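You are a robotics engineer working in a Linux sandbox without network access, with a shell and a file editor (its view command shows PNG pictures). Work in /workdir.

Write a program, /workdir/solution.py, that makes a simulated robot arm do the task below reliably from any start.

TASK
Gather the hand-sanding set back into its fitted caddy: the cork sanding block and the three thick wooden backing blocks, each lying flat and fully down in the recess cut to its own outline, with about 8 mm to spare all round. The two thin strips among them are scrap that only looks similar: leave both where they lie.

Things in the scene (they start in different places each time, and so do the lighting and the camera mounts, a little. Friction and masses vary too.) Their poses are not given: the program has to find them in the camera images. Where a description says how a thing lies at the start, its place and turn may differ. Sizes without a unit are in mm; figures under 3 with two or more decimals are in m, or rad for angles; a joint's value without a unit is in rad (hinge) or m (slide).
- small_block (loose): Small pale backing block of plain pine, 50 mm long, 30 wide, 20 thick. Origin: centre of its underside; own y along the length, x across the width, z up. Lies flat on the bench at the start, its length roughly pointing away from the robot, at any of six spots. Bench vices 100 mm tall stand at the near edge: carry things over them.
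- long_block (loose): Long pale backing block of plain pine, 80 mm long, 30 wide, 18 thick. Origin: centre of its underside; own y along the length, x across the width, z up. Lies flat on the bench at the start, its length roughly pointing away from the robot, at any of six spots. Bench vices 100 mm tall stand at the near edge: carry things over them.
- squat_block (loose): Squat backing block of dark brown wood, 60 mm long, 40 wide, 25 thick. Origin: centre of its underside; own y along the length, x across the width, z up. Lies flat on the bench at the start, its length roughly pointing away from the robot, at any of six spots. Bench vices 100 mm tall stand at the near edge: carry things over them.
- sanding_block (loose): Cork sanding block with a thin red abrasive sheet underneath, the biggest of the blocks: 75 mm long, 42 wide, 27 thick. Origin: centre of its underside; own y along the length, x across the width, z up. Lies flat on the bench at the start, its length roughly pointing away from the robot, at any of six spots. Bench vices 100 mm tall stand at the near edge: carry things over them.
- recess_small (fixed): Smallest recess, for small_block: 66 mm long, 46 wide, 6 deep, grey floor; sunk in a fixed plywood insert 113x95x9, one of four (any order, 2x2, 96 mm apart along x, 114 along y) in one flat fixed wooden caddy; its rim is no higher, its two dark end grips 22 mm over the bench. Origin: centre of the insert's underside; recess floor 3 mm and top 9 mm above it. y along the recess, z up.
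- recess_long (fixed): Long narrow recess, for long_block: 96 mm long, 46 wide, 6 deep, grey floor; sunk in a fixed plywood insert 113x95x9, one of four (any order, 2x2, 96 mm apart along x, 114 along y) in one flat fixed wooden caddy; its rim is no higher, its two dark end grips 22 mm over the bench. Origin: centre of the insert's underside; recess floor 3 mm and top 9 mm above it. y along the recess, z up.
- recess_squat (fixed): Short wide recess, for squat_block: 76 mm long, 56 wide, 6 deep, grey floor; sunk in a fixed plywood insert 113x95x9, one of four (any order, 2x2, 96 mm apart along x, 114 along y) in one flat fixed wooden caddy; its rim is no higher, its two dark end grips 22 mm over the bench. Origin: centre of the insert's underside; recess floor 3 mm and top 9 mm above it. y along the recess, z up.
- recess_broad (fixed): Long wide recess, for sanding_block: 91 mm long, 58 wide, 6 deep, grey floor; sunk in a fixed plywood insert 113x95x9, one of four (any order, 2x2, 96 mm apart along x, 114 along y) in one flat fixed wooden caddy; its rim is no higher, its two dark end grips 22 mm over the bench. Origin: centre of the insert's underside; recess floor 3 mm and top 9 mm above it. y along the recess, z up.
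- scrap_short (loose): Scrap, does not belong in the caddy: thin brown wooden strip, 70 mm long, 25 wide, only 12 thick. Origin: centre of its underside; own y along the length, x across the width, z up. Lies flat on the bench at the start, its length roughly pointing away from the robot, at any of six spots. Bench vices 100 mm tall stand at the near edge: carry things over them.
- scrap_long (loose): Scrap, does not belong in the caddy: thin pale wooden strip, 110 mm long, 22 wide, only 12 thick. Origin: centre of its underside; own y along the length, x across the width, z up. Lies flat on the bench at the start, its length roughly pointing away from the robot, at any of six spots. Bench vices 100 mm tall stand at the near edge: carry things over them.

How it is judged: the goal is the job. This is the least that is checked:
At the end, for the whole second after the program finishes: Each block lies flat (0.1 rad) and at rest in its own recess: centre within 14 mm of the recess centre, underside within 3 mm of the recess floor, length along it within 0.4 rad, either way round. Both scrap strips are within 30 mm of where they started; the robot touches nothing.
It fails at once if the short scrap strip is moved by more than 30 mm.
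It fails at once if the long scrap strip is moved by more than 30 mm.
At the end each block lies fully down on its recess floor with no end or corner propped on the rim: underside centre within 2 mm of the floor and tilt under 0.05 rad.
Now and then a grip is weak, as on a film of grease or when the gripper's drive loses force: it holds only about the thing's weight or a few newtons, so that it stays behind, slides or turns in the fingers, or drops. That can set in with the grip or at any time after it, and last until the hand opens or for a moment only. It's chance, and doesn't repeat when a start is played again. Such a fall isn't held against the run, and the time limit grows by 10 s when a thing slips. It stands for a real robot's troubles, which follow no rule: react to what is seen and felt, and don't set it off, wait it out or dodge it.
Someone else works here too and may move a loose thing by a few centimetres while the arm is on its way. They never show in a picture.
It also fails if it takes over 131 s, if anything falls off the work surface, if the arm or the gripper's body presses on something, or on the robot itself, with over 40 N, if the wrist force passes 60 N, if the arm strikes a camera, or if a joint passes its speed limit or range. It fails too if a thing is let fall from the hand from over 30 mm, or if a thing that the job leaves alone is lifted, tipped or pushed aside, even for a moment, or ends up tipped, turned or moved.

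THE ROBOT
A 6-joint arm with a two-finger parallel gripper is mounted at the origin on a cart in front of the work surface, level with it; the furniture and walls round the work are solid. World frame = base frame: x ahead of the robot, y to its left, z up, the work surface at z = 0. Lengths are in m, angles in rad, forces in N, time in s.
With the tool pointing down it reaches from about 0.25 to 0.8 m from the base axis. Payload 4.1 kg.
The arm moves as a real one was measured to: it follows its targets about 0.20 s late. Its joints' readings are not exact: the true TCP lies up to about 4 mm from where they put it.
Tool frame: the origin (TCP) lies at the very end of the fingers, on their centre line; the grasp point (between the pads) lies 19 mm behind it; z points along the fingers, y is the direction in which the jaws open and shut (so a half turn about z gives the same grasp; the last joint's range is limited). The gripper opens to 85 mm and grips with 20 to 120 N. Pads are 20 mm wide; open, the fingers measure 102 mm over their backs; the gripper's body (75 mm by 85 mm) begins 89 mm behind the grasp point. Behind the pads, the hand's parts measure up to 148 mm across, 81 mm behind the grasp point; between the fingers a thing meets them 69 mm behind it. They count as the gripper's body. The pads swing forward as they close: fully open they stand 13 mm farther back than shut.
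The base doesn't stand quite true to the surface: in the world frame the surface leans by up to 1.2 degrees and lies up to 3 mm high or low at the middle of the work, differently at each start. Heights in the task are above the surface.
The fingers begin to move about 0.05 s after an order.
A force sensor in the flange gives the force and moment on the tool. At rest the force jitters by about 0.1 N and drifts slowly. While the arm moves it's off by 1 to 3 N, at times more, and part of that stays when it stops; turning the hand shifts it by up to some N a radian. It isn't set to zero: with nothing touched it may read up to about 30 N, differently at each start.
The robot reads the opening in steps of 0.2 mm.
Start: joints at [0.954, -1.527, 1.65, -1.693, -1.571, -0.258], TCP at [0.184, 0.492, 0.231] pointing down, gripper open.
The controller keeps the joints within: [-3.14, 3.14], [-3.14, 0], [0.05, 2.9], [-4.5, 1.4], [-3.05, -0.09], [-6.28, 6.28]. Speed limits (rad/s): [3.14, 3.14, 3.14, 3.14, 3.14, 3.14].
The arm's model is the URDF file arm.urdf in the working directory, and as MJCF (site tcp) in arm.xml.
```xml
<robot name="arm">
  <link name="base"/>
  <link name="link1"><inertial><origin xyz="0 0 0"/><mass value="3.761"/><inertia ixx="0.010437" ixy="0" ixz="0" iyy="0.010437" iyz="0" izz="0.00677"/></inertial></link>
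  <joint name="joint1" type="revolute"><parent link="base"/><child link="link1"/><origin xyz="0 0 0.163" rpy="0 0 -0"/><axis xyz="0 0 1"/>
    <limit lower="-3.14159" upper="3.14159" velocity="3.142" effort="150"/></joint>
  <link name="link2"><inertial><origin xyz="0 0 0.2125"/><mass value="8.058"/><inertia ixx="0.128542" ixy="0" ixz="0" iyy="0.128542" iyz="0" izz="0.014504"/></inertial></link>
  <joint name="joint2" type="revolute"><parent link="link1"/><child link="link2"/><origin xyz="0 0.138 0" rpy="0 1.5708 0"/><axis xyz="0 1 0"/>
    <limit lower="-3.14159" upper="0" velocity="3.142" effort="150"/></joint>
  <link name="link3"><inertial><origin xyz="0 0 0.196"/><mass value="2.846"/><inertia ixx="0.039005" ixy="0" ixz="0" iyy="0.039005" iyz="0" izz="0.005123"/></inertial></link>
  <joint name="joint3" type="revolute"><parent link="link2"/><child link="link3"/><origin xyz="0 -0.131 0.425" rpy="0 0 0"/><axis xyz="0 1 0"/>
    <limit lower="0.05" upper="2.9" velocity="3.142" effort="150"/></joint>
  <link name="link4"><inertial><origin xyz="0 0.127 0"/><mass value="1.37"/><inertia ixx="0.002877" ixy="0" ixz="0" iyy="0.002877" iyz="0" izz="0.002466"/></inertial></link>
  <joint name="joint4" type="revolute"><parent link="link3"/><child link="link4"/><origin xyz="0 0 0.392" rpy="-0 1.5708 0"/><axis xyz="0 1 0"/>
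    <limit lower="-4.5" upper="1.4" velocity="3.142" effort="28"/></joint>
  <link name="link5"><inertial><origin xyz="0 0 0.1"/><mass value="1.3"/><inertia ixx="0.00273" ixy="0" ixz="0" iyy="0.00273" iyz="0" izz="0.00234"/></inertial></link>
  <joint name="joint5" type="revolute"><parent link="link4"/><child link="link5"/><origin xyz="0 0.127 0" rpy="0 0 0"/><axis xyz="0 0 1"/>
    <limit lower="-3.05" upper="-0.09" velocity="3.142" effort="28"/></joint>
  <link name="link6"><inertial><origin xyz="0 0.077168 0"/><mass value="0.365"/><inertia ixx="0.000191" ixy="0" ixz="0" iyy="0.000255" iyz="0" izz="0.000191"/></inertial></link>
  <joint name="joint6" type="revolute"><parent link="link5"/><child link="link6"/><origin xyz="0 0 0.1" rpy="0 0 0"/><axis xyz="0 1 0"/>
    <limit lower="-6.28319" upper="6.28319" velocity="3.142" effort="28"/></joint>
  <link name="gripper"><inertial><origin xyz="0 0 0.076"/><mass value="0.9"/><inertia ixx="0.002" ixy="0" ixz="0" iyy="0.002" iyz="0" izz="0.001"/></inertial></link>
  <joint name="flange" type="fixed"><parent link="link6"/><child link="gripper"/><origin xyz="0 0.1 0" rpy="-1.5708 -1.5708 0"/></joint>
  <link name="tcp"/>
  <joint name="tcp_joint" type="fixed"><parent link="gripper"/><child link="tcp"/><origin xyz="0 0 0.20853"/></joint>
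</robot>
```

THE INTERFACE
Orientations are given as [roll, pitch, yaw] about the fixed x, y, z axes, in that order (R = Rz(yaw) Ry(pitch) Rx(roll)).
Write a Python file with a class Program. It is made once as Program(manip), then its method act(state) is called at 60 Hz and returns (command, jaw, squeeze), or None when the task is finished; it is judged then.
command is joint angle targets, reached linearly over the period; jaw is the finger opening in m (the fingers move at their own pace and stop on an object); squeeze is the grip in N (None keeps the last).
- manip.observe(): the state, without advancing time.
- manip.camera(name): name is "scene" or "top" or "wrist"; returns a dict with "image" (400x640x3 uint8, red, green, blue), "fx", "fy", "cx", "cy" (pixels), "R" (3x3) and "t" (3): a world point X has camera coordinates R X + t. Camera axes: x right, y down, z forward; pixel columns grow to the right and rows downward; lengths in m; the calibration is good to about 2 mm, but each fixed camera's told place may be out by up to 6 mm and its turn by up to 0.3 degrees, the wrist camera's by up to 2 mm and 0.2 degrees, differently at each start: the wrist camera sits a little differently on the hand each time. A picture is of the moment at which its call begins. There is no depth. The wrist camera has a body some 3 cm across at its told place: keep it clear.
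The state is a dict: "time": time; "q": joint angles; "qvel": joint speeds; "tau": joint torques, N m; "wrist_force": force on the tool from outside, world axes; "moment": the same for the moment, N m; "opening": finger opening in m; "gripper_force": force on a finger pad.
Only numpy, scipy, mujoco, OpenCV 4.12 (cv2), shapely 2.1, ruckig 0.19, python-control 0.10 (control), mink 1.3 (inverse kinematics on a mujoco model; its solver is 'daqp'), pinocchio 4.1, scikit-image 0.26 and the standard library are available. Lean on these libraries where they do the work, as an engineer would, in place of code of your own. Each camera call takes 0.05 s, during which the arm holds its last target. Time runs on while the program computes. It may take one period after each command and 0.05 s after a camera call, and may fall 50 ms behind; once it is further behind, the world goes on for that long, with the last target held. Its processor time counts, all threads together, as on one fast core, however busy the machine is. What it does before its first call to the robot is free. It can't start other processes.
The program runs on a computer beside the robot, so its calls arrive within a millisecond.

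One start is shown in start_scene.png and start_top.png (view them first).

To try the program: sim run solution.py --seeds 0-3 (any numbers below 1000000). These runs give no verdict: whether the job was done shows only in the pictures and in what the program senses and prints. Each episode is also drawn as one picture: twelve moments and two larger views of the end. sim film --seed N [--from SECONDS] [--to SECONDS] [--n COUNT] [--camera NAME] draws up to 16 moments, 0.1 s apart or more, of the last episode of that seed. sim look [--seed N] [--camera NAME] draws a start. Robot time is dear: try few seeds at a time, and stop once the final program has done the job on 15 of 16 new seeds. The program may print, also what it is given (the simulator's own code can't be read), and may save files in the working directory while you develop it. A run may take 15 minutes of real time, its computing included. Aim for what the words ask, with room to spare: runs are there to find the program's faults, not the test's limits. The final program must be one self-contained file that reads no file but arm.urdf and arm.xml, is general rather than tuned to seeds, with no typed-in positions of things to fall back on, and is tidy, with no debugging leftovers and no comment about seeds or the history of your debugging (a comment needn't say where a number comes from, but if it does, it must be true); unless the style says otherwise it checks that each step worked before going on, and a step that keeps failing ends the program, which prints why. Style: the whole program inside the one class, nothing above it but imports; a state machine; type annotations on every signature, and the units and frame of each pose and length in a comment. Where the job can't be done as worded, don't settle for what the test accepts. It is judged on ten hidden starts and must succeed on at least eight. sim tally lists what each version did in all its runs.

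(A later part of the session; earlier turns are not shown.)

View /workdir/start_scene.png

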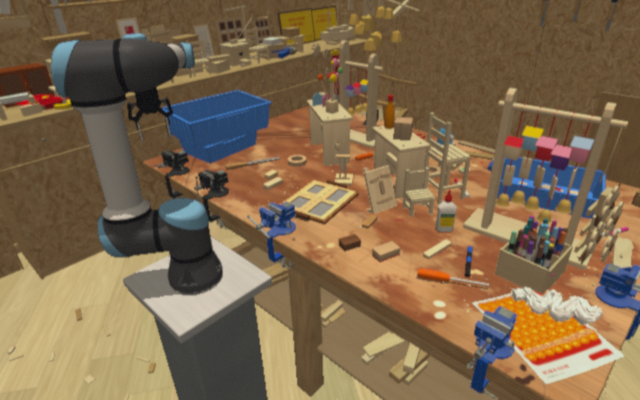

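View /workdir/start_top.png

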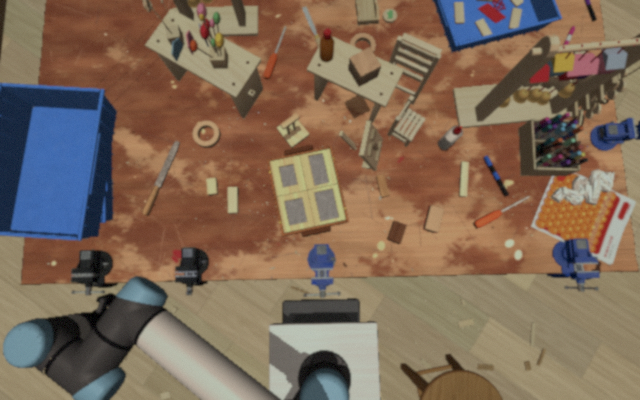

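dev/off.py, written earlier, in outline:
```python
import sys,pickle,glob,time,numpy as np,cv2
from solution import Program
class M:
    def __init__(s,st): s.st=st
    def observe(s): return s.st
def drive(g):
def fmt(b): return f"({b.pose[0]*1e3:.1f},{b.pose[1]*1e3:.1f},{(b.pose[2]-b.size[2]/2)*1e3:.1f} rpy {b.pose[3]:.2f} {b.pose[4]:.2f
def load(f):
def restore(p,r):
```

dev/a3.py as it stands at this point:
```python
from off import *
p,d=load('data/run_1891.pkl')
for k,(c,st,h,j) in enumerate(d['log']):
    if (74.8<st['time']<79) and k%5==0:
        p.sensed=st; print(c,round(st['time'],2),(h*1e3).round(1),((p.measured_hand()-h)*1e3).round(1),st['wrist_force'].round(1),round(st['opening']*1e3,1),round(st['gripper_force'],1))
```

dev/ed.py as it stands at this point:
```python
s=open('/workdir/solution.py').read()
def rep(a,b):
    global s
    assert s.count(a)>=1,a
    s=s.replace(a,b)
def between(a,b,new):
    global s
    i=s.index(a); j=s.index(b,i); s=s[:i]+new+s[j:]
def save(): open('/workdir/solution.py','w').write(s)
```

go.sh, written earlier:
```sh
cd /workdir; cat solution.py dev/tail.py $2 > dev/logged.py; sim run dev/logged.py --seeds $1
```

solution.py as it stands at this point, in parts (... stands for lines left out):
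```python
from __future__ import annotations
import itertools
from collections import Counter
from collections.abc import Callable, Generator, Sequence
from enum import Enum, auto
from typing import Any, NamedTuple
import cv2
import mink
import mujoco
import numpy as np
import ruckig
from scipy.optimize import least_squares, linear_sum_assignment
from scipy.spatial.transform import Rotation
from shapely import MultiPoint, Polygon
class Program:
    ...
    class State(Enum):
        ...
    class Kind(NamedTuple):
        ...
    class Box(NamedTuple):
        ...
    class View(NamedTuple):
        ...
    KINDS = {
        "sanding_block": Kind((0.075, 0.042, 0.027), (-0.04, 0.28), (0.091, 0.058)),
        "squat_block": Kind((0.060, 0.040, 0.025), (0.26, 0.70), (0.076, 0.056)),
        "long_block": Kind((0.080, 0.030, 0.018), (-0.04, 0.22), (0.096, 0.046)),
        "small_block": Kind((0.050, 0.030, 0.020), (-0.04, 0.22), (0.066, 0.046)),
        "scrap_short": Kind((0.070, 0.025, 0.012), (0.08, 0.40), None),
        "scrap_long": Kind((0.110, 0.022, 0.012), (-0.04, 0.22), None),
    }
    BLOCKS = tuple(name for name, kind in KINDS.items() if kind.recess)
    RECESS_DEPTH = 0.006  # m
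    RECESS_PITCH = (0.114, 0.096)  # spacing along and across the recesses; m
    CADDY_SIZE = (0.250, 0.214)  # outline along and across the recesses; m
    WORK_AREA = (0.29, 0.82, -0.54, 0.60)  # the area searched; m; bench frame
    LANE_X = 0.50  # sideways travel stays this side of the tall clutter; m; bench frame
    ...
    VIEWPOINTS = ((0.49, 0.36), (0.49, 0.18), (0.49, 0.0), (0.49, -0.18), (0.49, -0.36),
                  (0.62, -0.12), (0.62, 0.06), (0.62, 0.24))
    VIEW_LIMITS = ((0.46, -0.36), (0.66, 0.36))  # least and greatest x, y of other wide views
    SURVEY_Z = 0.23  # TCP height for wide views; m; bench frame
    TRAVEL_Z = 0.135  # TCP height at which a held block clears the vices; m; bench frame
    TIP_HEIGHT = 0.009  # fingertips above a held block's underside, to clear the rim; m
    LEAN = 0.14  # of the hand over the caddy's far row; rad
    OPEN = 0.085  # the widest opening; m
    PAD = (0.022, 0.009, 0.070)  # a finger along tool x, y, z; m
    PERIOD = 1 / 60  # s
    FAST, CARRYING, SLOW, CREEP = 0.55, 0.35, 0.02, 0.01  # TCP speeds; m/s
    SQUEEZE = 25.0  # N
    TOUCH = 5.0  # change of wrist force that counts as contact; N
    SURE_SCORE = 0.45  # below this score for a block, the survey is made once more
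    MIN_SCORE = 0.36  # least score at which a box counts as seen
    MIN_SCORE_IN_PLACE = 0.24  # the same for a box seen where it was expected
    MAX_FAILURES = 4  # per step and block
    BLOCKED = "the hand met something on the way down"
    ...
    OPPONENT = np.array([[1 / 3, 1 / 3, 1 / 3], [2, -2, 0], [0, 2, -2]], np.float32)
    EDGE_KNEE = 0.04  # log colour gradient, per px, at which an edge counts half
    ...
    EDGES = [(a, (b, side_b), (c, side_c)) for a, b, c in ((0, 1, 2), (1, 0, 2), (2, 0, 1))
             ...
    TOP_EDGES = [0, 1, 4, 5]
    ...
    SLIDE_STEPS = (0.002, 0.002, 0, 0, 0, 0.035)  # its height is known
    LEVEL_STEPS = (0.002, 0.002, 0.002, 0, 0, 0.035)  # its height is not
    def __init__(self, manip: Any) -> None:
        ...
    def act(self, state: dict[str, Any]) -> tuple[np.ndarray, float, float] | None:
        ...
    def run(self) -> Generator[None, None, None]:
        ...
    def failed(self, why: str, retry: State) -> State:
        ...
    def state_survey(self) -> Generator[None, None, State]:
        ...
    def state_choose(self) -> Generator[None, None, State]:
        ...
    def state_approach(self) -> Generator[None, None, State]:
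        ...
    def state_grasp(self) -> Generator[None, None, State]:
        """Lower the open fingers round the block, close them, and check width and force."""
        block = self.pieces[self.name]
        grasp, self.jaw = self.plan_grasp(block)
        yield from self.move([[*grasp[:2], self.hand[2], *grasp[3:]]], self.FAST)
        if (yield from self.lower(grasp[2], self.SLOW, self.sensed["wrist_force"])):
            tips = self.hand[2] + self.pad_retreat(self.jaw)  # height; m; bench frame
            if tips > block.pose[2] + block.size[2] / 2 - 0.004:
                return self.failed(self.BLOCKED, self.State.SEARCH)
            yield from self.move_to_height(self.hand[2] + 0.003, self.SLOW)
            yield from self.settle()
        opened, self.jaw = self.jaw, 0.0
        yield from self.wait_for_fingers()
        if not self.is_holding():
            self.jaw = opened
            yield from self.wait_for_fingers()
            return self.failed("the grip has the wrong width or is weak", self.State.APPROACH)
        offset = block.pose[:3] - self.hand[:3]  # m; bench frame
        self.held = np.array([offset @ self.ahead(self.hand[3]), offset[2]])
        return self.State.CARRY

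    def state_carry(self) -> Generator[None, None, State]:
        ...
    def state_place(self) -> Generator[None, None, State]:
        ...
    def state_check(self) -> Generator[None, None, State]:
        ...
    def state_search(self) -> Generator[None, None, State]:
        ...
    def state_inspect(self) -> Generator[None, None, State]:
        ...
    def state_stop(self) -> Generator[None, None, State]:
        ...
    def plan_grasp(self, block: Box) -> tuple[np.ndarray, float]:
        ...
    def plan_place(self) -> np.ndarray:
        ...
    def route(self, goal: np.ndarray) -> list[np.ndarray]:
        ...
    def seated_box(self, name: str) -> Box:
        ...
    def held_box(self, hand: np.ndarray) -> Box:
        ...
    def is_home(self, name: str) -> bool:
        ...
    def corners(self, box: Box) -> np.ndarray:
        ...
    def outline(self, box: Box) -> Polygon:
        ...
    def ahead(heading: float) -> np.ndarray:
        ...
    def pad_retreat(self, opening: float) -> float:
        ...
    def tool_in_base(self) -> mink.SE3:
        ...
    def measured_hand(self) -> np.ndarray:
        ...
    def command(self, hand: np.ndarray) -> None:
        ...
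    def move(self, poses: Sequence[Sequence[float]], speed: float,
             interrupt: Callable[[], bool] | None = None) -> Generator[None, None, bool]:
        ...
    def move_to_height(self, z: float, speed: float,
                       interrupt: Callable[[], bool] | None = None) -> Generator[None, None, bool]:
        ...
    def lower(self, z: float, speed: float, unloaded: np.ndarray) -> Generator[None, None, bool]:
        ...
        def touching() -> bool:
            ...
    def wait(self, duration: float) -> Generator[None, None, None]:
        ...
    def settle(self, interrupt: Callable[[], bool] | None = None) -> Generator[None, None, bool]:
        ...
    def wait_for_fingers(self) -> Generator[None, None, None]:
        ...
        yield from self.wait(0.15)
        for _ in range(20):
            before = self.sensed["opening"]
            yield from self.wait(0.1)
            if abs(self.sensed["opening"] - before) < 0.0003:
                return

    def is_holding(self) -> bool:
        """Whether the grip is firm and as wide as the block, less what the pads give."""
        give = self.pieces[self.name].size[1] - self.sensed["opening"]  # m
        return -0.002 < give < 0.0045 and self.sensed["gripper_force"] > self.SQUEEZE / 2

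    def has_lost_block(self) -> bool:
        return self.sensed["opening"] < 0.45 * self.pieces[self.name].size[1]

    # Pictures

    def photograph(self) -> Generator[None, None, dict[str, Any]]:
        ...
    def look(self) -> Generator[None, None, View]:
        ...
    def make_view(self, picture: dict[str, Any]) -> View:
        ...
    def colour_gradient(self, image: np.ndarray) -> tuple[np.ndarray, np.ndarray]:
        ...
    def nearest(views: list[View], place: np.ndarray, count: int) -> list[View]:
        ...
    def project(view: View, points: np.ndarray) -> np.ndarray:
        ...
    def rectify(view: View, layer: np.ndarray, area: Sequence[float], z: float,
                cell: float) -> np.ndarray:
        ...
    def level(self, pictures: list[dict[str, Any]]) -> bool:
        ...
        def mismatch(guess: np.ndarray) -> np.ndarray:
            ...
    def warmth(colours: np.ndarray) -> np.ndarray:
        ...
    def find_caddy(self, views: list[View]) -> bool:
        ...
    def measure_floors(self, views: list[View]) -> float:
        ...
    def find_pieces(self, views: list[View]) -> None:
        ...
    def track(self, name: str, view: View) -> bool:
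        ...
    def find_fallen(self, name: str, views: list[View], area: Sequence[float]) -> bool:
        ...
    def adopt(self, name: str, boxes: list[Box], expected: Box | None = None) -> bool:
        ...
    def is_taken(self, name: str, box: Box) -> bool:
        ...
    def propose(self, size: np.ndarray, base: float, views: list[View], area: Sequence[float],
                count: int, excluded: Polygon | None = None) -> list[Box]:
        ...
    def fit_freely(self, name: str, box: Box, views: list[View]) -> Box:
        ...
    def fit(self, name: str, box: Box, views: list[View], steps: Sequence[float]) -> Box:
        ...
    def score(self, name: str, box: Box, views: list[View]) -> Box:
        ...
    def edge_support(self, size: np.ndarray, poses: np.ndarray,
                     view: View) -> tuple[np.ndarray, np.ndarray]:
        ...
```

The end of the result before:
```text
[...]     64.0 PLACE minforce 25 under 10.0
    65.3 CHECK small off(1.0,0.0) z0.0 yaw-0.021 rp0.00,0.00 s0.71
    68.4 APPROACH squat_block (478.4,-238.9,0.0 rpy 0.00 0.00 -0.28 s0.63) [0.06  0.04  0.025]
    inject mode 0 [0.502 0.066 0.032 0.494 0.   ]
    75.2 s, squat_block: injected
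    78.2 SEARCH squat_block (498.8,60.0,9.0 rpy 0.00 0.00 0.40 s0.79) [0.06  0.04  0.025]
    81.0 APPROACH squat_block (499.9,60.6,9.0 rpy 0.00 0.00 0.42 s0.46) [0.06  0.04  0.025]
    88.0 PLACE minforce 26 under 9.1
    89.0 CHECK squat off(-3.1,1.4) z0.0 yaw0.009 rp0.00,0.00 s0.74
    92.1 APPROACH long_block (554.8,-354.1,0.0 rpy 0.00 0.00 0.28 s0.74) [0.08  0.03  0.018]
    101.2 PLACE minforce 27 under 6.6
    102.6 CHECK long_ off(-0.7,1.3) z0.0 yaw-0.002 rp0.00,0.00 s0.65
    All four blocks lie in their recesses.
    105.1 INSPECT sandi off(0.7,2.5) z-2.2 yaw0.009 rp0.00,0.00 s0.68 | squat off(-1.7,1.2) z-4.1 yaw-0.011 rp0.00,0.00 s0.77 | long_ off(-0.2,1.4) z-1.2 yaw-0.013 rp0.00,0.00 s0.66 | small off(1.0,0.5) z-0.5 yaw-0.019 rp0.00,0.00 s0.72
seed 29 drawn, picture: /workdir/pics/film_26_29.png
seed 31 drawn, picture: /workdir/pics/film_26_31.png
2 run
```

```bash
cd /workdir; cat > dev/a3.py <<'E'
from off import *
p,d=load('data/run_4991.pkl')
for k,(c,st,h,j) in enumerate(d['log']):
    if (32.2<st['time']<33.3) and k%4==0:
        p.sensed=st; print(c,round(st['time'],2),(h*1e3).round(1),st['wrist_force'].round(1),round(st['opening']*1e3,1),round(st['gripper_force'],1))
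ims=[]
for i in (10,11,12,13,14,15):
    r=d['pics'][i]; v=restore(p,d['pics'][i]); restore(p,d['pics'][max(i,12)]); b=p.pieces[p.name]; im=draw(p,v,[b],3); c=(p.project(v,b.pose[:3])*3).astype(int); ims.append(im[c[1]-220:c[1]+220,c[0]-250:c[0]+250])
cv2.imwrite('data/r.png',np.vstack([np.hstack(ims[:3]),np.hstack(ims[3:])]))
E
python dev/a3.py
```

View /workdir/data/r.png

```text
GRASP 32.23 [586.9 179.8  23.1 -26.6   0. ] [-12.6   4.4  -0.8] 58.1 0.0
GRASP 32.29 [586.9 179.8  21.8 -26.6   0. ] [-12.6   4.4  -0.7] 58.1 0.0
GRASP 32.36 [586.9 179.8  20.4 -26.6   0. ] [-12.    4.2  -0.5] 58.1 0.0
GRASP 32.42 [586.9 179.8  19.1 -26.6   0. ] [-12.4   5.3  -0.8] 58.1 0.0
GRASP 32.49 [586.9 179.8  17.8 -26.6   0. ] [-12.2   5.   -1.1] 58.1 0.0
GRASP 32.56 [586.9 179.8  16.4 -26.6   0. ] [-12.4   4.8  -1.6] 58.1 0.0
GRASP 32.62 [586.9 179.8  16.  -26.6   0. ] [-13.    3.9  -1.2] 58.1 0.0
GRASP 32.69 [586.9 179.8  16.  -26.6   0. ] [-12.2   4.   -1.6] 58.1 0.0
GRASP 32.76 [586.9 179.8  16.  -26.6   0. ] [-12.4   4.1  -1.9] 58.1 0.0
GRASP 32.83 [586.9 179.8  16.  -26.6   0. ] [-11.9   4.3  -1.1] 58.1 0.0
GRASP 32.89 [586.9 179.8  16.  -26.6   0. ] [-12.3   4.3  -1. ] 54.4 0.0
GRASP 32.96 [586.9 179.8  16.  -26.6   0. ] [-15.7   6.   14.8] 45.0 24.8
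GRASP 33.02 [586.9 179.8  16.  -26.6   0. ] [-13.7   5.    4.9] 44.8 23.5
GRASP 33.09 [586.9 179.8  16.  -26.6   0. ] [-14.2   5.1   5. ] 44.8 23.5
GRASP 33.16 [586.9 179.8  16.  -26.6   0. ] [-12.8   4.3  -0.9] 50.8 0.0
GRASP 33.23 [586.9 179.8  16.  -26.6   0. ] [-12.5   4.6  -1.4] 57.7 0.0
GRASP 33.29 [586.9 179.8  16.  -26.6   0. ] [-12.7   4.3  -1.6] 57.9 0.0
```

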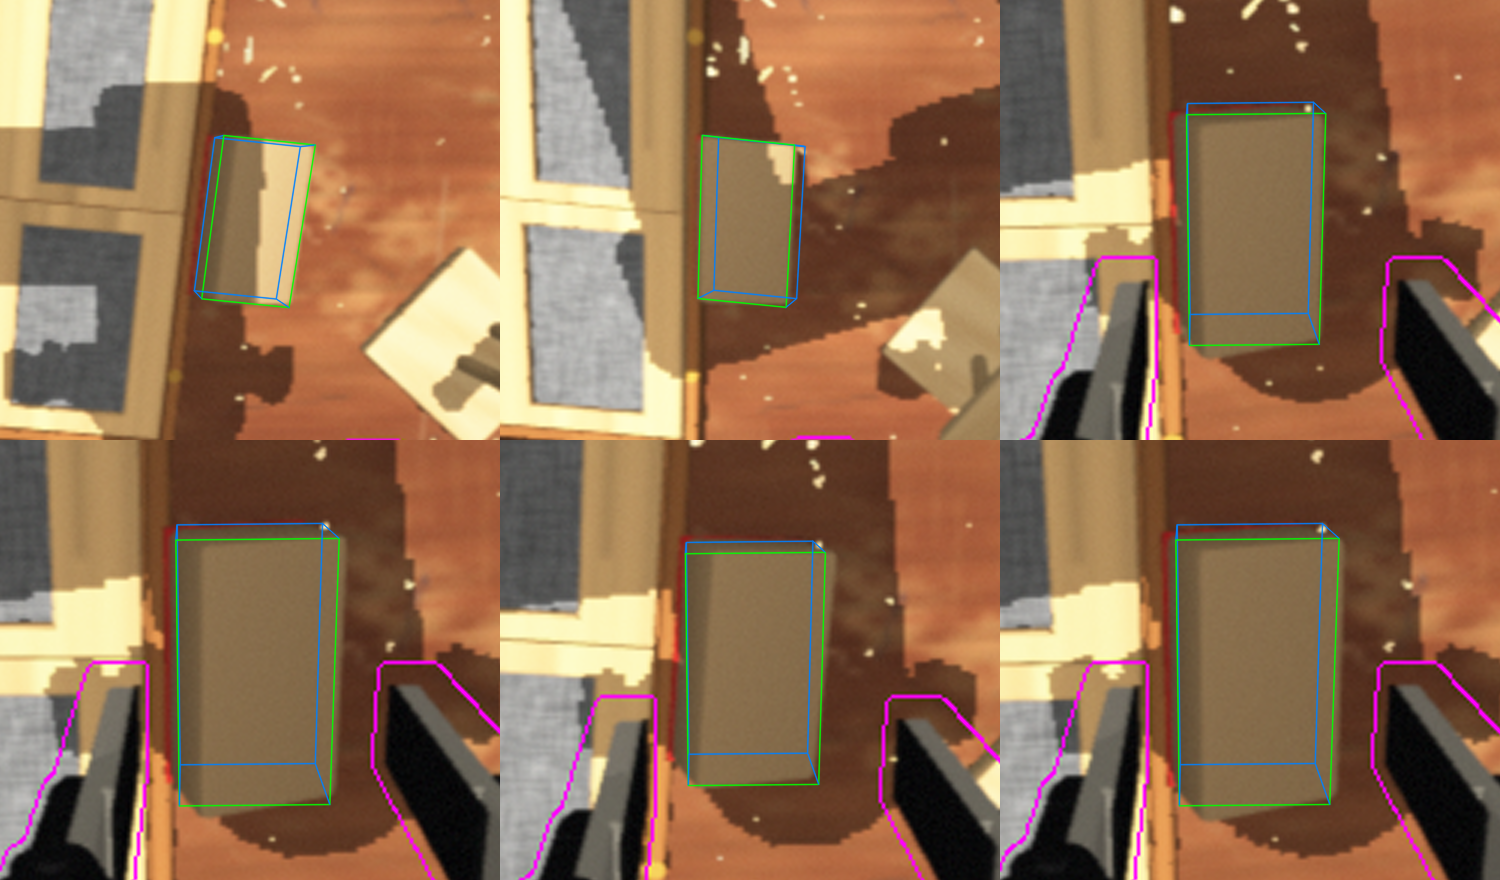

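```bash
cd /workdir/dev; python - <<'E'
from ed import *
between("    def is_holding","    def has_lost",'''    def grip_fault(self) -> str | None:
        """What is wrong with the grip, if anything. A leaning block is up to its diagonal wide."""
        _, width, thickness = self.pieces[self.name].size
        if not width - self.PAD_GIVE < self.sensed["opening"] < np.hypot(width, thickness):
            return "the fingers did not close on its width"
        if self.sensed["gripper_force"] < self.SQUEEZE / 2:
            return "the grip is weak"
        return None

''')
rep("""        if not self.is_holding():
""","""        if fault := self.grip_fault():
""")
rep('''self.failed("the grip has the wrong width or is weak", self.State.APPROACH)''','''self.failed(fault, self.State.SEARCH)''')
rep("    OPEN = ","    PAD_GIVE = 0.0045  # most by which a squeezed block may read narrower than it is; m\n    OPEN = ")
save()
E
cd ..; awk 'length>100' solution.py; cat solution.py | sed -n 1,480p
```

```bash
cd /workdir; bash dev/go.sh 29 dev/inject.py
```

```text
        """Map a picture onto an area at height z (m; bench frame): columns along x, rows along y."""
        """Fit the bench plane and the camera's twist so that the wood grain agrees between views."""
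        guesses = [box for z in (0.001, self.floor_z + 0.003) for box in self.propose(size, z, views, area, 3)]
from __future__ import annotations

import itertools
from collections import Counter
from collections.abc import Callable, Generator, Sequence
from enum import Enum, auto
from typing import Any, NamedTuple

import cv2
import mink
import mujoco
import numpy as np
import ruckig
from scipy.optimize import least_squares, linear_sum_assignment
from scipy.spatial.transform import Rotation
from shapely import MultiPoint, Polygon


class Program:
    """Puts the four sanding blocks into their recesses, guided by the wrist camera.

    Lengths are in m, angles in rad, forces in N and times in s, unless marked px (pixels).

    Frames:
      base:  the robot's world frame.
      bench: the base frame tipped and raised so that z = 0 is the measured bench top.
      tool:  origin at the TCP, z along the fingers, y along the jaws' travel.
      box:   origin at the centre of a box, x along its length, y across it, z up.

    A hand pose is [x, y, z, heading, lean] of the TCP in the bench frame. At heading 0 the jaws
    travel along y and the camera is on the robot's side, away from the clutter. At lean 0 the
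    fingers point straight down; a positive lean tips the wrist to the left of the heading.
    A box pose is [x, y, z, roll, pitch, yaw] of a box frame in the bench frame.
    An area is (x min, x max, y min, y max) in the bench frame.
    """

    class State(Enum):
        SURVEY = auto()
        CHOOSE = auto()
        APPROACH = auto()
        GRASP = auto()
        CARRY = auto()
        PLACE = auto()
        CHECK = auto()
        SEARCH = auto()
        INSPECT = auto()
        STOP = auto()
        DONE = auto()

    class Kind(NamedTuple):
        size: tuple[float, float, float]  # length, width, thickness; m
        redness: tuple[float, float]  # range of log(red / green) on its top, lit or shaded
        recess: tuple[float, float] | None  # length, width of its recess; m; None for scrap

    class Box(NamedTuple):
        size: np.ndarray  # extent along the box frame's x, y, z; m
        pose: np.ndarray  # box pose; m, rad; bench frame
        score: float = 0.0  # how well the pictures bear it out, at most 1

    class View(NamedTuple):
        image: np.ndarray  # RGB
        projection: np.ndarray  # 3x3, from a bench-frame ray to homogeneous px
        eye: np.ndarray  # the camera's place; m; bench frame
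        clear: np.ndarray  # 1 where the hand does not hide the scene, else 0
        gradient: tuple[np.ndarray, np.ndarray]  # of log colour, per px, along columns and rows

    KINDS = {
        "sanding_block": Kind((0.075, 0.042, 0.027), (-0.04, 0.28), (0.091, 0.058)),
        "squat_block": Kind((0.060, 0.040, 0.025), (0.26, 0.70), (0.076, 0.056)),
        "long_block": Kind((0.080, 0.030, 0.018), (-0.04, 0.22), (0.096, 0.046)),
        "small_block": Kind((0.050, 0.030, 0.020), (-0.04, 0.22), (0.066, 0.046)),
        "scrap_short": Kind((0.070, 0.025, 0.012), (0.08, 0.40), None),
        "scrap_long": Kind((0.110, 0.022, 0.012), (-0.04, 0.22), None),
    }
    BLOCKS = tuple(name for name, kind in KINDS.items() if kind.recess)

    RECESS_DEPTH = 0.006  # m
    RECESS_PITCH = (0.114, 0.096)  # spacing along and across the recesses; m
    CADDY_SIZE = (0.250, 0.214)  # outline along and across the recesses; m

    WORK_AREA = (0.29, 0.82, -0.54, 0.60)  # the area searched; m; bench frame
    LANE_X = 0.50  # sideways travel stays this side of the tall clutter; m; bench frame
    # TCP x, y for the views that cover the area, a near row and a far one; m; bench frame.
    VIEWPOINTS = ((0.49, 0.36), (0.49, 0.18), (0.49, 0.0), (0.49, -0.18), (0.49, -0.36),
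                  (0.62, -0.12), (0.62, 0.06), (0.62, 0.24))
    VIEW_LIMITS = ((0.46, -0.36), (0.66, 0.36))  # least and greatest x, y of other wide views
    SURVEY_Z = 0.23  # TCP height for wide views; m; bench frame
    TRAVEL_Z = 0.135  # TCP height at which a held block clears the vices; m; bench frame
    TIP_HEIGHT = 0.009  # fingertips above a held block's underside, to clear the rim; m
    LEAN = 0.14  # of the hand over the caddy's far row; rad
    PAD_GIVE = 0.0045  # most by which a squeezed block may read narrower than it is; m
    OPEN = 0.085  # the widest opening; m
    PAD = (0.022, 0.009, 0.070)  # a finger along tool x, y, z; m

    PERIOD = 1 / 60  # s
    FAST, CARRYING, SLOW, CREEP = 0.55, 0.35, 0.02, 0.01  # TCP speeds; m/s
    SQUEEZE = 25.0  # N
    TOUCH = 5.0  # change of wrist force that counts as contact; N
    SURE_SCORE = 0.45  # below this score for a block, the survey is made once more
    MIN_SCORE = 0.36  # least score at which a box counts as seen
    MIN_SCORE_IN_PLACE = 0.24  # the same for a box seen where it was expected
    MAX_FAILURES = 4  # per step and block
    BLOCKED = "the hand met something on the way down"

    # Log RGB to brightness and two colour contrasts; the contrasts show pale wood on a pale bench.
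    OPPONENT = np.array([[1 / 3, 1 / 3, 1 / 3], [2, -2, 0], [0, 2, -2]], np.float32)
    EDGE_KNEE = 0.04  # log colour gradient, per px, at which an edge counts half
    # The edges of a box: the axis each runs along, then (axis, side) of the two faces it joins.
    EDGES = [(a, (b, side_b), (c, side_c)) for a, b, c in ((0, 1, 2), (1, 0, 2), (2, 0, 1))
             for side_c in (1, -1) for side_b in (1, -1)]
    TOP_EDGES = [0, 1, 4, 5]
    # First search steps, by part of the box pose (m, rad), for a level box.
    SLIDE_STEPS = (0.002, 0.002, 0, 0, 0, 0.035)  # its height is known
    LEVEL_STEPS = (0.002, 0.002, 0.002, 0, 0, 0.035)  # its height is not

    def __init__(self, manip: Any) -> None:
        cv2.setNumThreads(1)
        self.manip = manip
        self.arm = mink.Configuration(mujoco.MjModel.from_xml_path("arm.xml"))
        self.tcp_task = mink.FrameTask("tcp", "site", position_cost=1.0, orientation_cost=1.0)
        self.joint_limits = [mink.ConfigurationLimit(self.arm.model)]

        self.bench_rotation = np.eye(3)  # bench frame's axes in the base frame
        self.bench_origin = np.zeros(3)  # m; base frame
        self.camera_twist = 0.0  # correction to the camera's told turn about the vertical; rad
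        self.grey_limit = 0.0  # log(red / blue) below which a colour is a recess floor's
        self.pieces: dict[str, Program.Box] = {}
        self.decoys: list[Polygon] = []  # outlines of clutter that resembles a piece; m; bench
        self.recesses: dict[str, Program.Box] = {}
        self.caddy = Polygon()  # outline; m; bench frame
        self.floor_z = 0.003  # recess floors, at their lowest until measured; m; bench frame
        self.name = ""  # the block being worked on
        self.held = np.zeros(2)  # its centre ahead of and above the TCP when gripped; m
        self.failures: Counter[tuple[str, str]] = Counter()

        self.sensed = manip.observe()
        self.joints = np.array(self.sensed["q"])  # targets; rad
        self.hand = self.measured_hand()  # commanded hand pose; m, rad; bench frame
        self.jaw = self.OPEN  # commanded opening; m
        self.machine = self.run()

    def act(self, state: dict[str, Any]) -> tuple[np.ndarray, float, float] | None:
        self.sensed = state
        try:
            next(self.machine)
        except StopIteration:
            return None
        return self.joints, self.jaw, self.SQUEEZE

    # States. Each yields once per control period and returns the state that follows it.

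    def run(self) -> Generator[None, None, None]:
        state = self.State.SURVEY
        while state is not self.State.DONE:
            state = yield from getattr(self, "state_" + state.name.lower())()

    def failed(self, why: str, retry: State) -> State:
        """Count a failed step; the same failure over and over ends the program."""
        self.failures[self.name, why] += 1
        count = self.failures[self.name, why]
        print(f"{self.sensed['time']:.1f} s, {self.name or 'survey'}: {why}")
        if count < self.MAX_FAILURES:
            return retry
        print(f"Giving up, as that has happened {count} times.")
        return self.State.STOP

    def state_survey(self) -> Generator[None, None, State]:
        """Sweep the bench; measure its plane, the recesses and all six pieces."""
        shift = 0.015 * self.failures.total()  # for fresh views on a repeat; m along bench y
        pictures = []
        for x, y in self.VIEWPOINTS:
            yield from self.move([[x, y - shift, self.SURVEY_Z, 0, 0]], self.FAST)
            pictures.append((yield from self.photograph()))
        if not self.level(pictures):
            return self.failed("the bench plane could not be measured", self.State.SURVEY)
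        self.hand = self.measured_hand()
        views = [self.make_view(picture) for picture in pictures]
        if self.find_caddy(views):
            self.floor_z = self.measure_floors(views)
            self.find_caddy(views)
        if not self.recesses:
            return self.failed("the four recesses were not found", self.State.SURVEY)
        self.find_pieces(views)
        needed = self.MIN_SCORE if self.failures else self.SURE_SCORE
        missing = [name for name in self.BLOCKS
                   if name not in self.pieces or self.pieces[name].score < needed]
        if missing:
            return self.failed(f"{', '.join(missing)} not found", self.State.SURVEY)
        return self.State.CHOOSE

    def state_choose(self) -> Generator[None, None, State]:
        """Take the nearest block that is not yet home."""
        yield
        distance = {name: np.linalg.norm(self.pieces[name].pose[:2] - self.hand[:2])
                    for name in self.BLOCKS if not self.is_home(name)}
        if not distance:
            return self.State.INSPECT
        self.name = min(distance, key=distance.get)
        return self.State.APPROACH

    def state_approach(self) -> Generator[None, None, State]:
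        """Come down over the block in stages, looking again at each, as it may have been moved."""
        for gap in (0.06, 0.022, 0.022, 0.022):  # fingertips above the block; m
            before = self.pieces[self.name]
            grasp, self.jaw = self.plan_grasp(before)
            grasp[2] = self.corners(before)[:, 2].max() + gap
            yield from self.move(self.route(grasp), self.FAST)
            if not self.track(self.name, (yield from self.look())):
                return self.failed("it is not where it was last seen", self.State.SEARCH)
            moved = np.linalg.norm(self.pieces[self.name].pose[:2] - before.pose[:2])
            if gap < 0.03 and moved < 0.004:
                return self.State.GRASP
        return self.failed("its measured place does not settle", self.State.SEARCH)

    def state_grasp(self) -> Generator[None, None, State]:
        """Lower the open fingers round the block, close them, and check width and force."""
        block = self.pieces[self.name]
        grasp, self.jaw = self.plan_grasp(block)
        yield from self.move([[*grasp[:2], self.hand[2], *grasp[3:]]], self.FAST)
        if (yield from self.lower(grasp[2], self.SLOW, self.sensed["wrist_force"])):
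            tips = self.hand[2] + self.pad_retreat(self.jaw)  # height; m; bench frame
            if tips > block.pose[2] + block.size[2] / 2 - 0.004:
                return self.failed(self.BLOCKED, self.State.SEARCH)
            yield from self.move_to_height(self.hand[2] + 0.003, self.SLOW)
            yield from self.settle()
        opened, self.jaw = self.jaw, 0.0
        yield from self.wait_for_fingers()
        if fault := self.grip_fault():
            self.jaw = opened
            yield from self.wait_for_fingers()
            return self.failed(fault, self.State.SEARCH)
        offset = block.pose[:3] - self.hand[:3]  # m; bench frame
        self.held = np.array([offset @ self.ahead(self.hand[3]), offset[2]])
        return self.State.CARRY

    def state_carry(self) -> Generator[None, None, State]:
        """Carry the block to just above its recess, feeling all the way whether it is there."""
        above = self.plan_place() + [0, 0, 0.025, 0, 0]  # hand pose
        lost = yield from self.move(self.route(above), self.CARRYING, self.has_lost_block)
        if lost or (yield from self.settle(self.has_lost_block)):
            self.pieces[self.name] = self.held_box(self.measured_hand())
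            return self.failed("it slipped out of the fingers", self.State.SEARCH)
        return self.State.PLACE

    def state_place(self) -> Generator[None, None, State]:
        """Set the block down by touch, keeping the fingertips above the rim, and let go."""
        seat, unloaded = self.plan_place(), self.sensed["wrist_force"]
        if not (yield from self.lower(seat[2] + 0.008, self.SLOW, unloaded)):
            yield from self.lower(seat[2] - 0.002, self.CREEP, unloaded)
        yield from self.wait(0.1)
        self.jaw = self.KINDS[self.name].size[1] + 0.010
        yield from self.wait_for_fingers()
        return self.State.CHECK

    def state_check(self) -> Generator[None, None, State]:
        """Rise and see whether the block lies within its recess."""
        raised = np.r_[self.hand[:2], self.TRAVEL_Z, self.hand[3:]]  # hand pose
        yield from self.move([raised, [*raised[:4], 0]], self.FAST)
        self.jaw = self.OPEN
        self.pieces[self.name] = self.seated_box(self.name)
        if not self.track(self.name, (yield from self.look())) or not self.is_home(self.name):
            return self.failed("it does not lie in its recess", self.State.SEARCH)
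        return self.State.CHOOSE

    def state_search(self) -> Generator[None, None, State]:
        """Find a lost block again: near its last known place first, then over the whole bench."""
        yield from self.move_to_height(self.SURVEY_Z, self.FAST)
        self.jaw = self.OPEN
        x, y = np.clip(self.pieces[self.name].pose[:2] + [0.05, 0], *self.VIEW_LIMITS)  # m; bench
        nearby = [(x, y - 0.09), (x, y + 0.09)], (*self.WORK_AREA[:2], y - 0.2, y + 0.2)
        for stops, area in (nearby, (self.VIEWPOINTS, self.WORK_AREA)):
            views = []
            for stop in stops:
                yield from self.move([[*stop, self.SURVEY_Z, 0, 0]], self.FAST)
                views.append((yield from self.look()))
            if self.find_fallen(self.name, views, area):
                return self.State.CHOOSE if self.is_home(self.name) else self.State.APPROACH
        return self.failed("it is nowhere to be seen", self.State.SEARCH)

    def state_inspect(self) -> Generator[None, None, State]:
        """Look over the filled caddy from two sides; finish only if every block is down in it."""
        centre = self.caddy.centroid
        x, y = np.clip([centre.x + 0.07, centre.y], *self.VIEW_LIMITS)  # m; bench frame
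        side = np.copysign(0.08, self.hand[1] - y)  # m along bench y
        yield from self.move_to_height(self.SURVEY_Z, self.FAST)
        views = []
        for stop in (y + side, y - side):
            yield from self.move([[x, stop, self.SURVEY_Z, 0, 0]], self.FAST)
            views.append((yield from self.look()))
        for self.name in self.BLOCKS:
            block = self.fit(self.name, self.pieces[self.name], views, self.LEVEL_STEPS)
            self.pieces[self.name] = block
            if block.score < self.MIN_SCORE or not self.is_home(self.name):
                return self.failed("it is not down in its recess", self.State.SEARCH)
        print("All four blocks lie in their recesses.")
        return self.State.DONE

    def state_stop(self) -> Generator[None, None, State]:
        """Leave the empty hand clear of the work."""
        yield from self.move_to_height(self.SURVEY_Z, self.FAST)
        yield from self.settle()
        return self.State.DONE

    # Planning

    def plan_grasp(self, block: Box) -> tuple[np.ndarray, float]:
        """Hand pose (m, rad; bench frame) and opening (m) that keep the fingers off neighbours."""
        length, width, thickness = block.size
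        favoured = self.hand[3] / 4  # of the two headings that fit, take the one nearer this; rad
        heading = favoured + np.arctan(np.tan(block.pose[5] - favoured))
        along, across = self.ahead(heading), self.ahead(heading + np.pi / 2)
        lift = self.TIP_HEIGHT - self.pad_retreat(width) - thickness / 2  # TCP over centre; m
        others = [self.outline(box) for name, box in self.pieces.items() if name != self.name]
        shifts = (0, -0.2, 0.2, -0.35, 0.35)[self.failures[self.name, self.BLOCKED]:]  # of length
        options = []
        for shift, spare in itertools.product(shifts, (0.008, 0.005)):  # spare per side; m
            tcp = block.pose[:3] + shift * length * along + [0, 0, lift]  # m; bench frame
            reach = (width / 2 + spare + self.PAD[1] / 2) * across  # TCP to a finger; m
            fingers = [self.outline(self.Box(np.array(self.PAD), np.r_[place, 0, 0, heading]))
                       for place in (tcp - reach, tcp + reach)]
            room = min(finger.distance(other) - finger.intersection(other).area / self.PAD[0]
                       for finger in fingers for other in others)  # m; negative for an overlap
            if any(finger.intersects(self.caddy) for finger in fingers):
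                tcp[2] = max(tcp[2], self.floor_z + self.RECESS_DEPTH + 0.001)
            options.append((min(room, 0.004), np.r_[tcp, heading, 0], width + 2 * spare))
        _, hand, opening = options[int(np.argmax([option[0] for option in options]))]
        return hand, opening

    def plan_place(self) -> np.ndarray:
        """Hand pose (m, rad; bench frame) at which the held block meets its recess floor.

        Tall things can stand right beside the caddy's far row. There the hand leans inward, to
        keep its wide linkage over the caddy, and the block settles flat as the fingers open.
        """
        seated = self.seated_box(self.name)
        heading = seated.pose[5]
        inward = np.r_[self.caddy.centroid.coords[0] - seated.pose[:2], 0]  # m; bench frame
        lean = 0.0
        if inward @ self.ahead(heading) < 0:
            lean = np.copysign(self.LEAN, inward @ self.ahead(heading + np.pi / 2))
        tcp = seated.pose[:3] - self.held[0] * self.ahead(heading)  # m; bench frame
        tcp[2] += seated.size[1] / 2 * np.sin(abs(lean)) - self.held[1]
        return np.r_[tcp, heading, lean]

    def route(self, goal: np.ndarray) -> list[np.ndarray]:
        """Hand poses (m, rad; bench frame) that lead to the goal by way of the lane."""
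        if np.linalg.norm(goal[:2] - self.hand[:2]) < 0.05 and abs(goal[3] - self.hand[3]) < 0.5:
            height = max(goal[2], self.hand[2])
            return [np.r_[pose[:2], height, pose[3:]] for pose in (self.hand, goal)] + [goal]
        start, end = (np.r_[pose[:2], max(pose[2], self.TRAVEL_Z), pose[3:]]
                      for pose in (self.hand, goal))
        if self.caddy.contains(MultiPoint([start[:2], end[:2]])):
            return [start, end, goal]
        lane = [np.r_[min(pose[0], self.LANE_X), pose[1:]] for pose in (start, end)]
        return [start, *lane, end, goal]

    def seated_box(self, name: str) -> Box:
        """The block as it should end up."""
        size = np.array(self.KINDS[name].size)
        pose = self.recesses[name].pose.copy()
        pose[2] = self.floor_z + size[2] / 2
        return self.Box(size, pose)

    def held_box(self, hand: np.ndarray) -> Box:
        """The held block with the hand at this hand pose (m, rad; bench frame)."""
        centre = hand[:3] + self.held[0] * self.ahead(hand[3]) + [0, 0, self.held[1]]
        return self.Box(self.pieces[self.name].size, np.r_[centre, -hand[4], 0, hand[3]])

    def is_home(self, name: str) -> bool:
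        """Whether the block, as last seen, lies level and low with all corners inside the rim."""
        block = self.pieces[name]
        inside = self.outline(self.recesses[name]).buffer(-0.003).contains(self.outline(block))
        top = self.floor_z + self.KINDS[name].size[2]  # m; bench frame
        return inside and self.corners(block)[:, 2].max() < top + 0.005

    def corners(self, box: Box) -> np.ndarray:
        """The eight corners; m; bench frame."""
        signs = np.array(list(itertools.product((-0.5, 0.5), repeat=3)))
        return Rotation.from_euler("xyz", box.pose[3:]).apply(signs * box.size) + box.pose[:3]

    def outline(self, box: Box) -> Polygon:
        """The box seen from above; m; bench frame."""
        return MultiPoint(self.corners(box)[:, :2]).convex_hull

    # Arm and gripper

    @staticmethod
    def ahead(heading: float) -> np.ndarray:
        """The level unit vector, in the bench frame, at this heading (rad)."""
        return np.array([np.cos(heading), np.sin(heading), 0])

    def pad_retreat(self, opening: float) -> float:
        """How far the fingertips stand behind the TCP at this opening; both in m."""
        return 0.013 * (opening / self.OPEN) ** 2

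    def tool_in_base(self) -> mink.SE3:
        """The tool frame by the joint readings; m; base frame."""
        self.arm.update(self.sensed["q"])
        return self.arm.get_transform_frame_to_world("tcp", "site")

    def measured_hand(self) -> np.ndarray:
        """The hand pose by the joint readings; m, rad; bench frame."""
        tool = self.tool_in_base()
        axes = self.bench_rotation.T @ tool.rotation().as_matrix()
        place = (tool.translation() - self.bench_origin) @ self.bench_rotation
        return np.r_[place, np.arctan2(-axes[1, 0], -axes[0, 0]), -np.arcsin(axes[2, 1])]

    def command(self, hand: np.ndarray) -> None:
        """Set the joint targets for a hand pose (m, rad; bench frame) near the last one."""
        self.hand = hand
        turn = Rotation.from_euler("yxz", [np.pi, -hand[4], hand[3]])
        axes = self.bench_rotation @ turn.as_matrix()
        place = self.bench_rotation @ hand[:3] + self.bench_origin  # m; base frame
        self.tcp_task.set_target(
            mink.SE3.from_rotation_and_translation(mink.SO3.from_matrix(axes), place))
        self.arm.update(self.joints)
        for _ in range(2):
            rates = mink.solve_ik(self.arm, [self.tcp_task], self.PERIOD, "daqp",
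                                  limits=self.joint_limits)
            self.arm.integrate_inplace(rates, self.PERIOD)
        self.joints = self.arm.q

    def move(self, poses: Sequence[Sequence[float]], speed: float,
             interrupt: Callable[[], bool] | None = None) -> Generator[None, None, bool]:
        """Pass through hand poses (m, rad; bench frame) at this speed (m/s), rounding the corners.

        Returns whether it was interrupted.
        """
        origin, legs, start, end = self.hand, [], 0.0, 0.0
        for step in np.diff([origin, *poses], axis=0):
            length = max(np.linalg.norm(step[:3]), 0.5 * np.abs(step[3:]).max())  # m
            if length < 1e-4:
                continue
            order, profile = ruckig.InputParameter(1), ruckig.Trajectory(1)
            order.target_position, order.max_velocity = [length], [speed]
            order.max_acceleration, order.max_jerk = [max(4 * speed, 0.5)], [14.0]
            ruckig.Ruckig(1).calculate(order, profile)
            legs.append((start, profile, step / length))
            end = max(end, start + profile.duration)
            start += profile.duration - min(0.2, profile.duration / 3)
        for time in np.arange(self.PERIOD, end + self.PERIOD, self.PERIOD):
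            if interrupt and interrupt():
                return True
            self.command(origin + sum(
                direction * profile.at_time(np.clip(time - begin, 0, profile.duration))[0][0]
                for begin, profile, direction in legs))
            yield
        return False

    def move_to_height(self, z: float, speed: float,
                       interrupt: Callable[[], bool] | None = None) -> Generator[None, None, bool]:
        """Move the TCP straight up or down to z (m; bench frame); otherwise as move."""
        return (yield from self.move([[*self.hand[:2], z, *self.hand[3:]]], speed, interrupt))

    def lower(self, z: float, speed: float, unloaded: np.ndarray) -> Generator[None, None, bool]:
        """Lower the TCP to height z (m; bench frame) unless it touches first; returns if it did."""
        def touching() -> bool:
            change = self.sensed["wrist_force"] - unloaded
            return change[2] > self.TOUCH or np.linalg.norm(change) > 2 * self.TOUCH

        touched = yield from self.move_to_height(z, speed, touching)
        touched = touched or (yield from self.settle(touching))
        if touched:
            self.command(np.r_[self.hand[:2], self.measured_hand()[2] + 0.0003, self.hand[3:]])
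        return touched

    def wait(self, duration: float) -> Generator[None, None, None]:
        for _ in range(round(duration / self.PERIOD)):
            yield

    def settle(self, interrupt: Callable[[], bool] | None = None) -> Generator[None, None, bool]:
        """Wait, a second at most, for the arm to catch up; returns whether it was interrupted."""
        for _ in range(60):
            yield
            if interrupt and interrupt():
                return True
            if np.abs(self.sensed["q"] - self.joints).max() < 0.002:
                break
        return False
```

```text
seed 29: ran (106.27 s, 4.39 s of it while the program computed)
  peaks (forces smoothed over 0.04 s; joint_speed as a share of its limit): {'wrist_N': 13.57, 'joint_speed': 0.45}
  printed:
    10.8 SURVEY tag 4991 grey 0.0959155 floor 9.0 long_bl(615.8,-253.0,0.0 rpy 0.00 0.00 -0.24 s0.79) squat_b(382.9,-270.0,0.0 rpy 0.00 0.00 -0.19 s0.74) small_b(466.6,-391.3,0.0 rpy 0.00 0.00 -0.06 s0.73) scrap_s(450.6,313.1,0.0 rpy 0.00 0.00 -0.02 s0.73) scrap_l(456.9,-214.4,0.0 rpy 0.00 0.00 -0.16 s0.72) sanding(565.4,377.1,0.0 rpy 0.00 0.00 -0.42 s0.72)
    17.1 APPROACH sanding_block (564.0,377.4,0.0 rpy 0.00 0.00 -0.44 s0.62) [0.075 0.042 0.027]
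    inject mode 5 [ 0.582  0.168  0.032 -0.099  0.   ]
    24.1 s, sanding_block: injected
    26.8 SEARCH sanding_block (587.3,182.6,2.6 rpy -0.17 0.03 -0.13 s0.66) [0.075 0.042 0.027]
    30.4 APPROACH sanding_block (589.6,180.9,2.6 rpy 0.00 0.00 -0.09 s0.55) [0.075 0.042 0.027]
    38.6 PLACE minforce 24 under 7.1
    39.9 CHECK sandi off(-3.7,-3.0) z-0.0 yaw-0.019 rp0.00,0.00 s0.69
    43.5 APPROACH long_block (616.1,-254.4,0.0 rpy 0.00 0.00 -0.25 s0.74) [0.08  0.03  0.018]
    inject mode 0 [0.535 0.117 0.032 0.401 0.   ]
    50.6 s, long_block: injected
    53.5 SEARCH long_block (533.1,114.9,13.2 rpy 0.00 0.00 0.38 s0.56) [0.08  0.03  0.018]
    57.0 APPROACH long_block (533.9,114.9,13.2 rpy 0.00 0.00 0.40 s0.59) [0.08  0.03  0.018]
    63.5 PLACE minforce 26 under 12.2
    64.5 CHECK long_ off(-0.7,-0.1) z0.0 yaw-0.014 rp0.00,0.00 s0.72
    67.5 APPROACH squat_block (382.2,-271.1,0.0 rpy 0.00 0.00 -0.18 s0.76) [0.06  0.04  0.025]
    inject mode 4 [ 0.45   0.283  0.028 -0.02   0.   ]
    74.8 s, squat_block: injected
    77.5 SEARCH squat_block (446.6,275.2,1.7 rpy 0.06 -0.01 -0.11 s0.53) [0.06  0.04  0.025]
    80.3 APPROACH squat_block (448.0,274.6,1.7 rpy 0.00 0.00 -0.08 s0.54) [0.06  0.04  0.025]
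    88.2 PLACE minforce 25 under 11.9
    89.2 CHECK squat off(-2.3,0.7) z0.0 yaw-0.054 rp0.00,0.00 s0.81
    92.3 APPROACH small_block (466.2,-392.2,0.0 rpy 0.00 0.00 -0.06 s0.66) [0.05 0.03 0.02]
    100.8 PLACE minforce 27 under 9.0
    102.1 CHECK small off(-0.1,-0.6) z0.0 yaw-0.006 rp0.00,0.00 s0.68
    All four blocks lie in their recesses.
    104.7 INSPECT sandi off(-3.1,-1.8) z0.5 yaw-0.046 rp0.00,0.00 s0.74 | squat off(-1.8,0.5) z-3.0 yaw-0.059 rp0.00,0.00 s0.76 | long_ off(0.2,0.0) z1.0 yaw0.009 rp0.00,0.00 s0.74 | small off(-0.3,-0.6) z-2.1 yaw-0.003 rp0.00,0.00 s0.74
seed 29 drawn, picture: /workdir/pics/film_27_29.png
1 run
```

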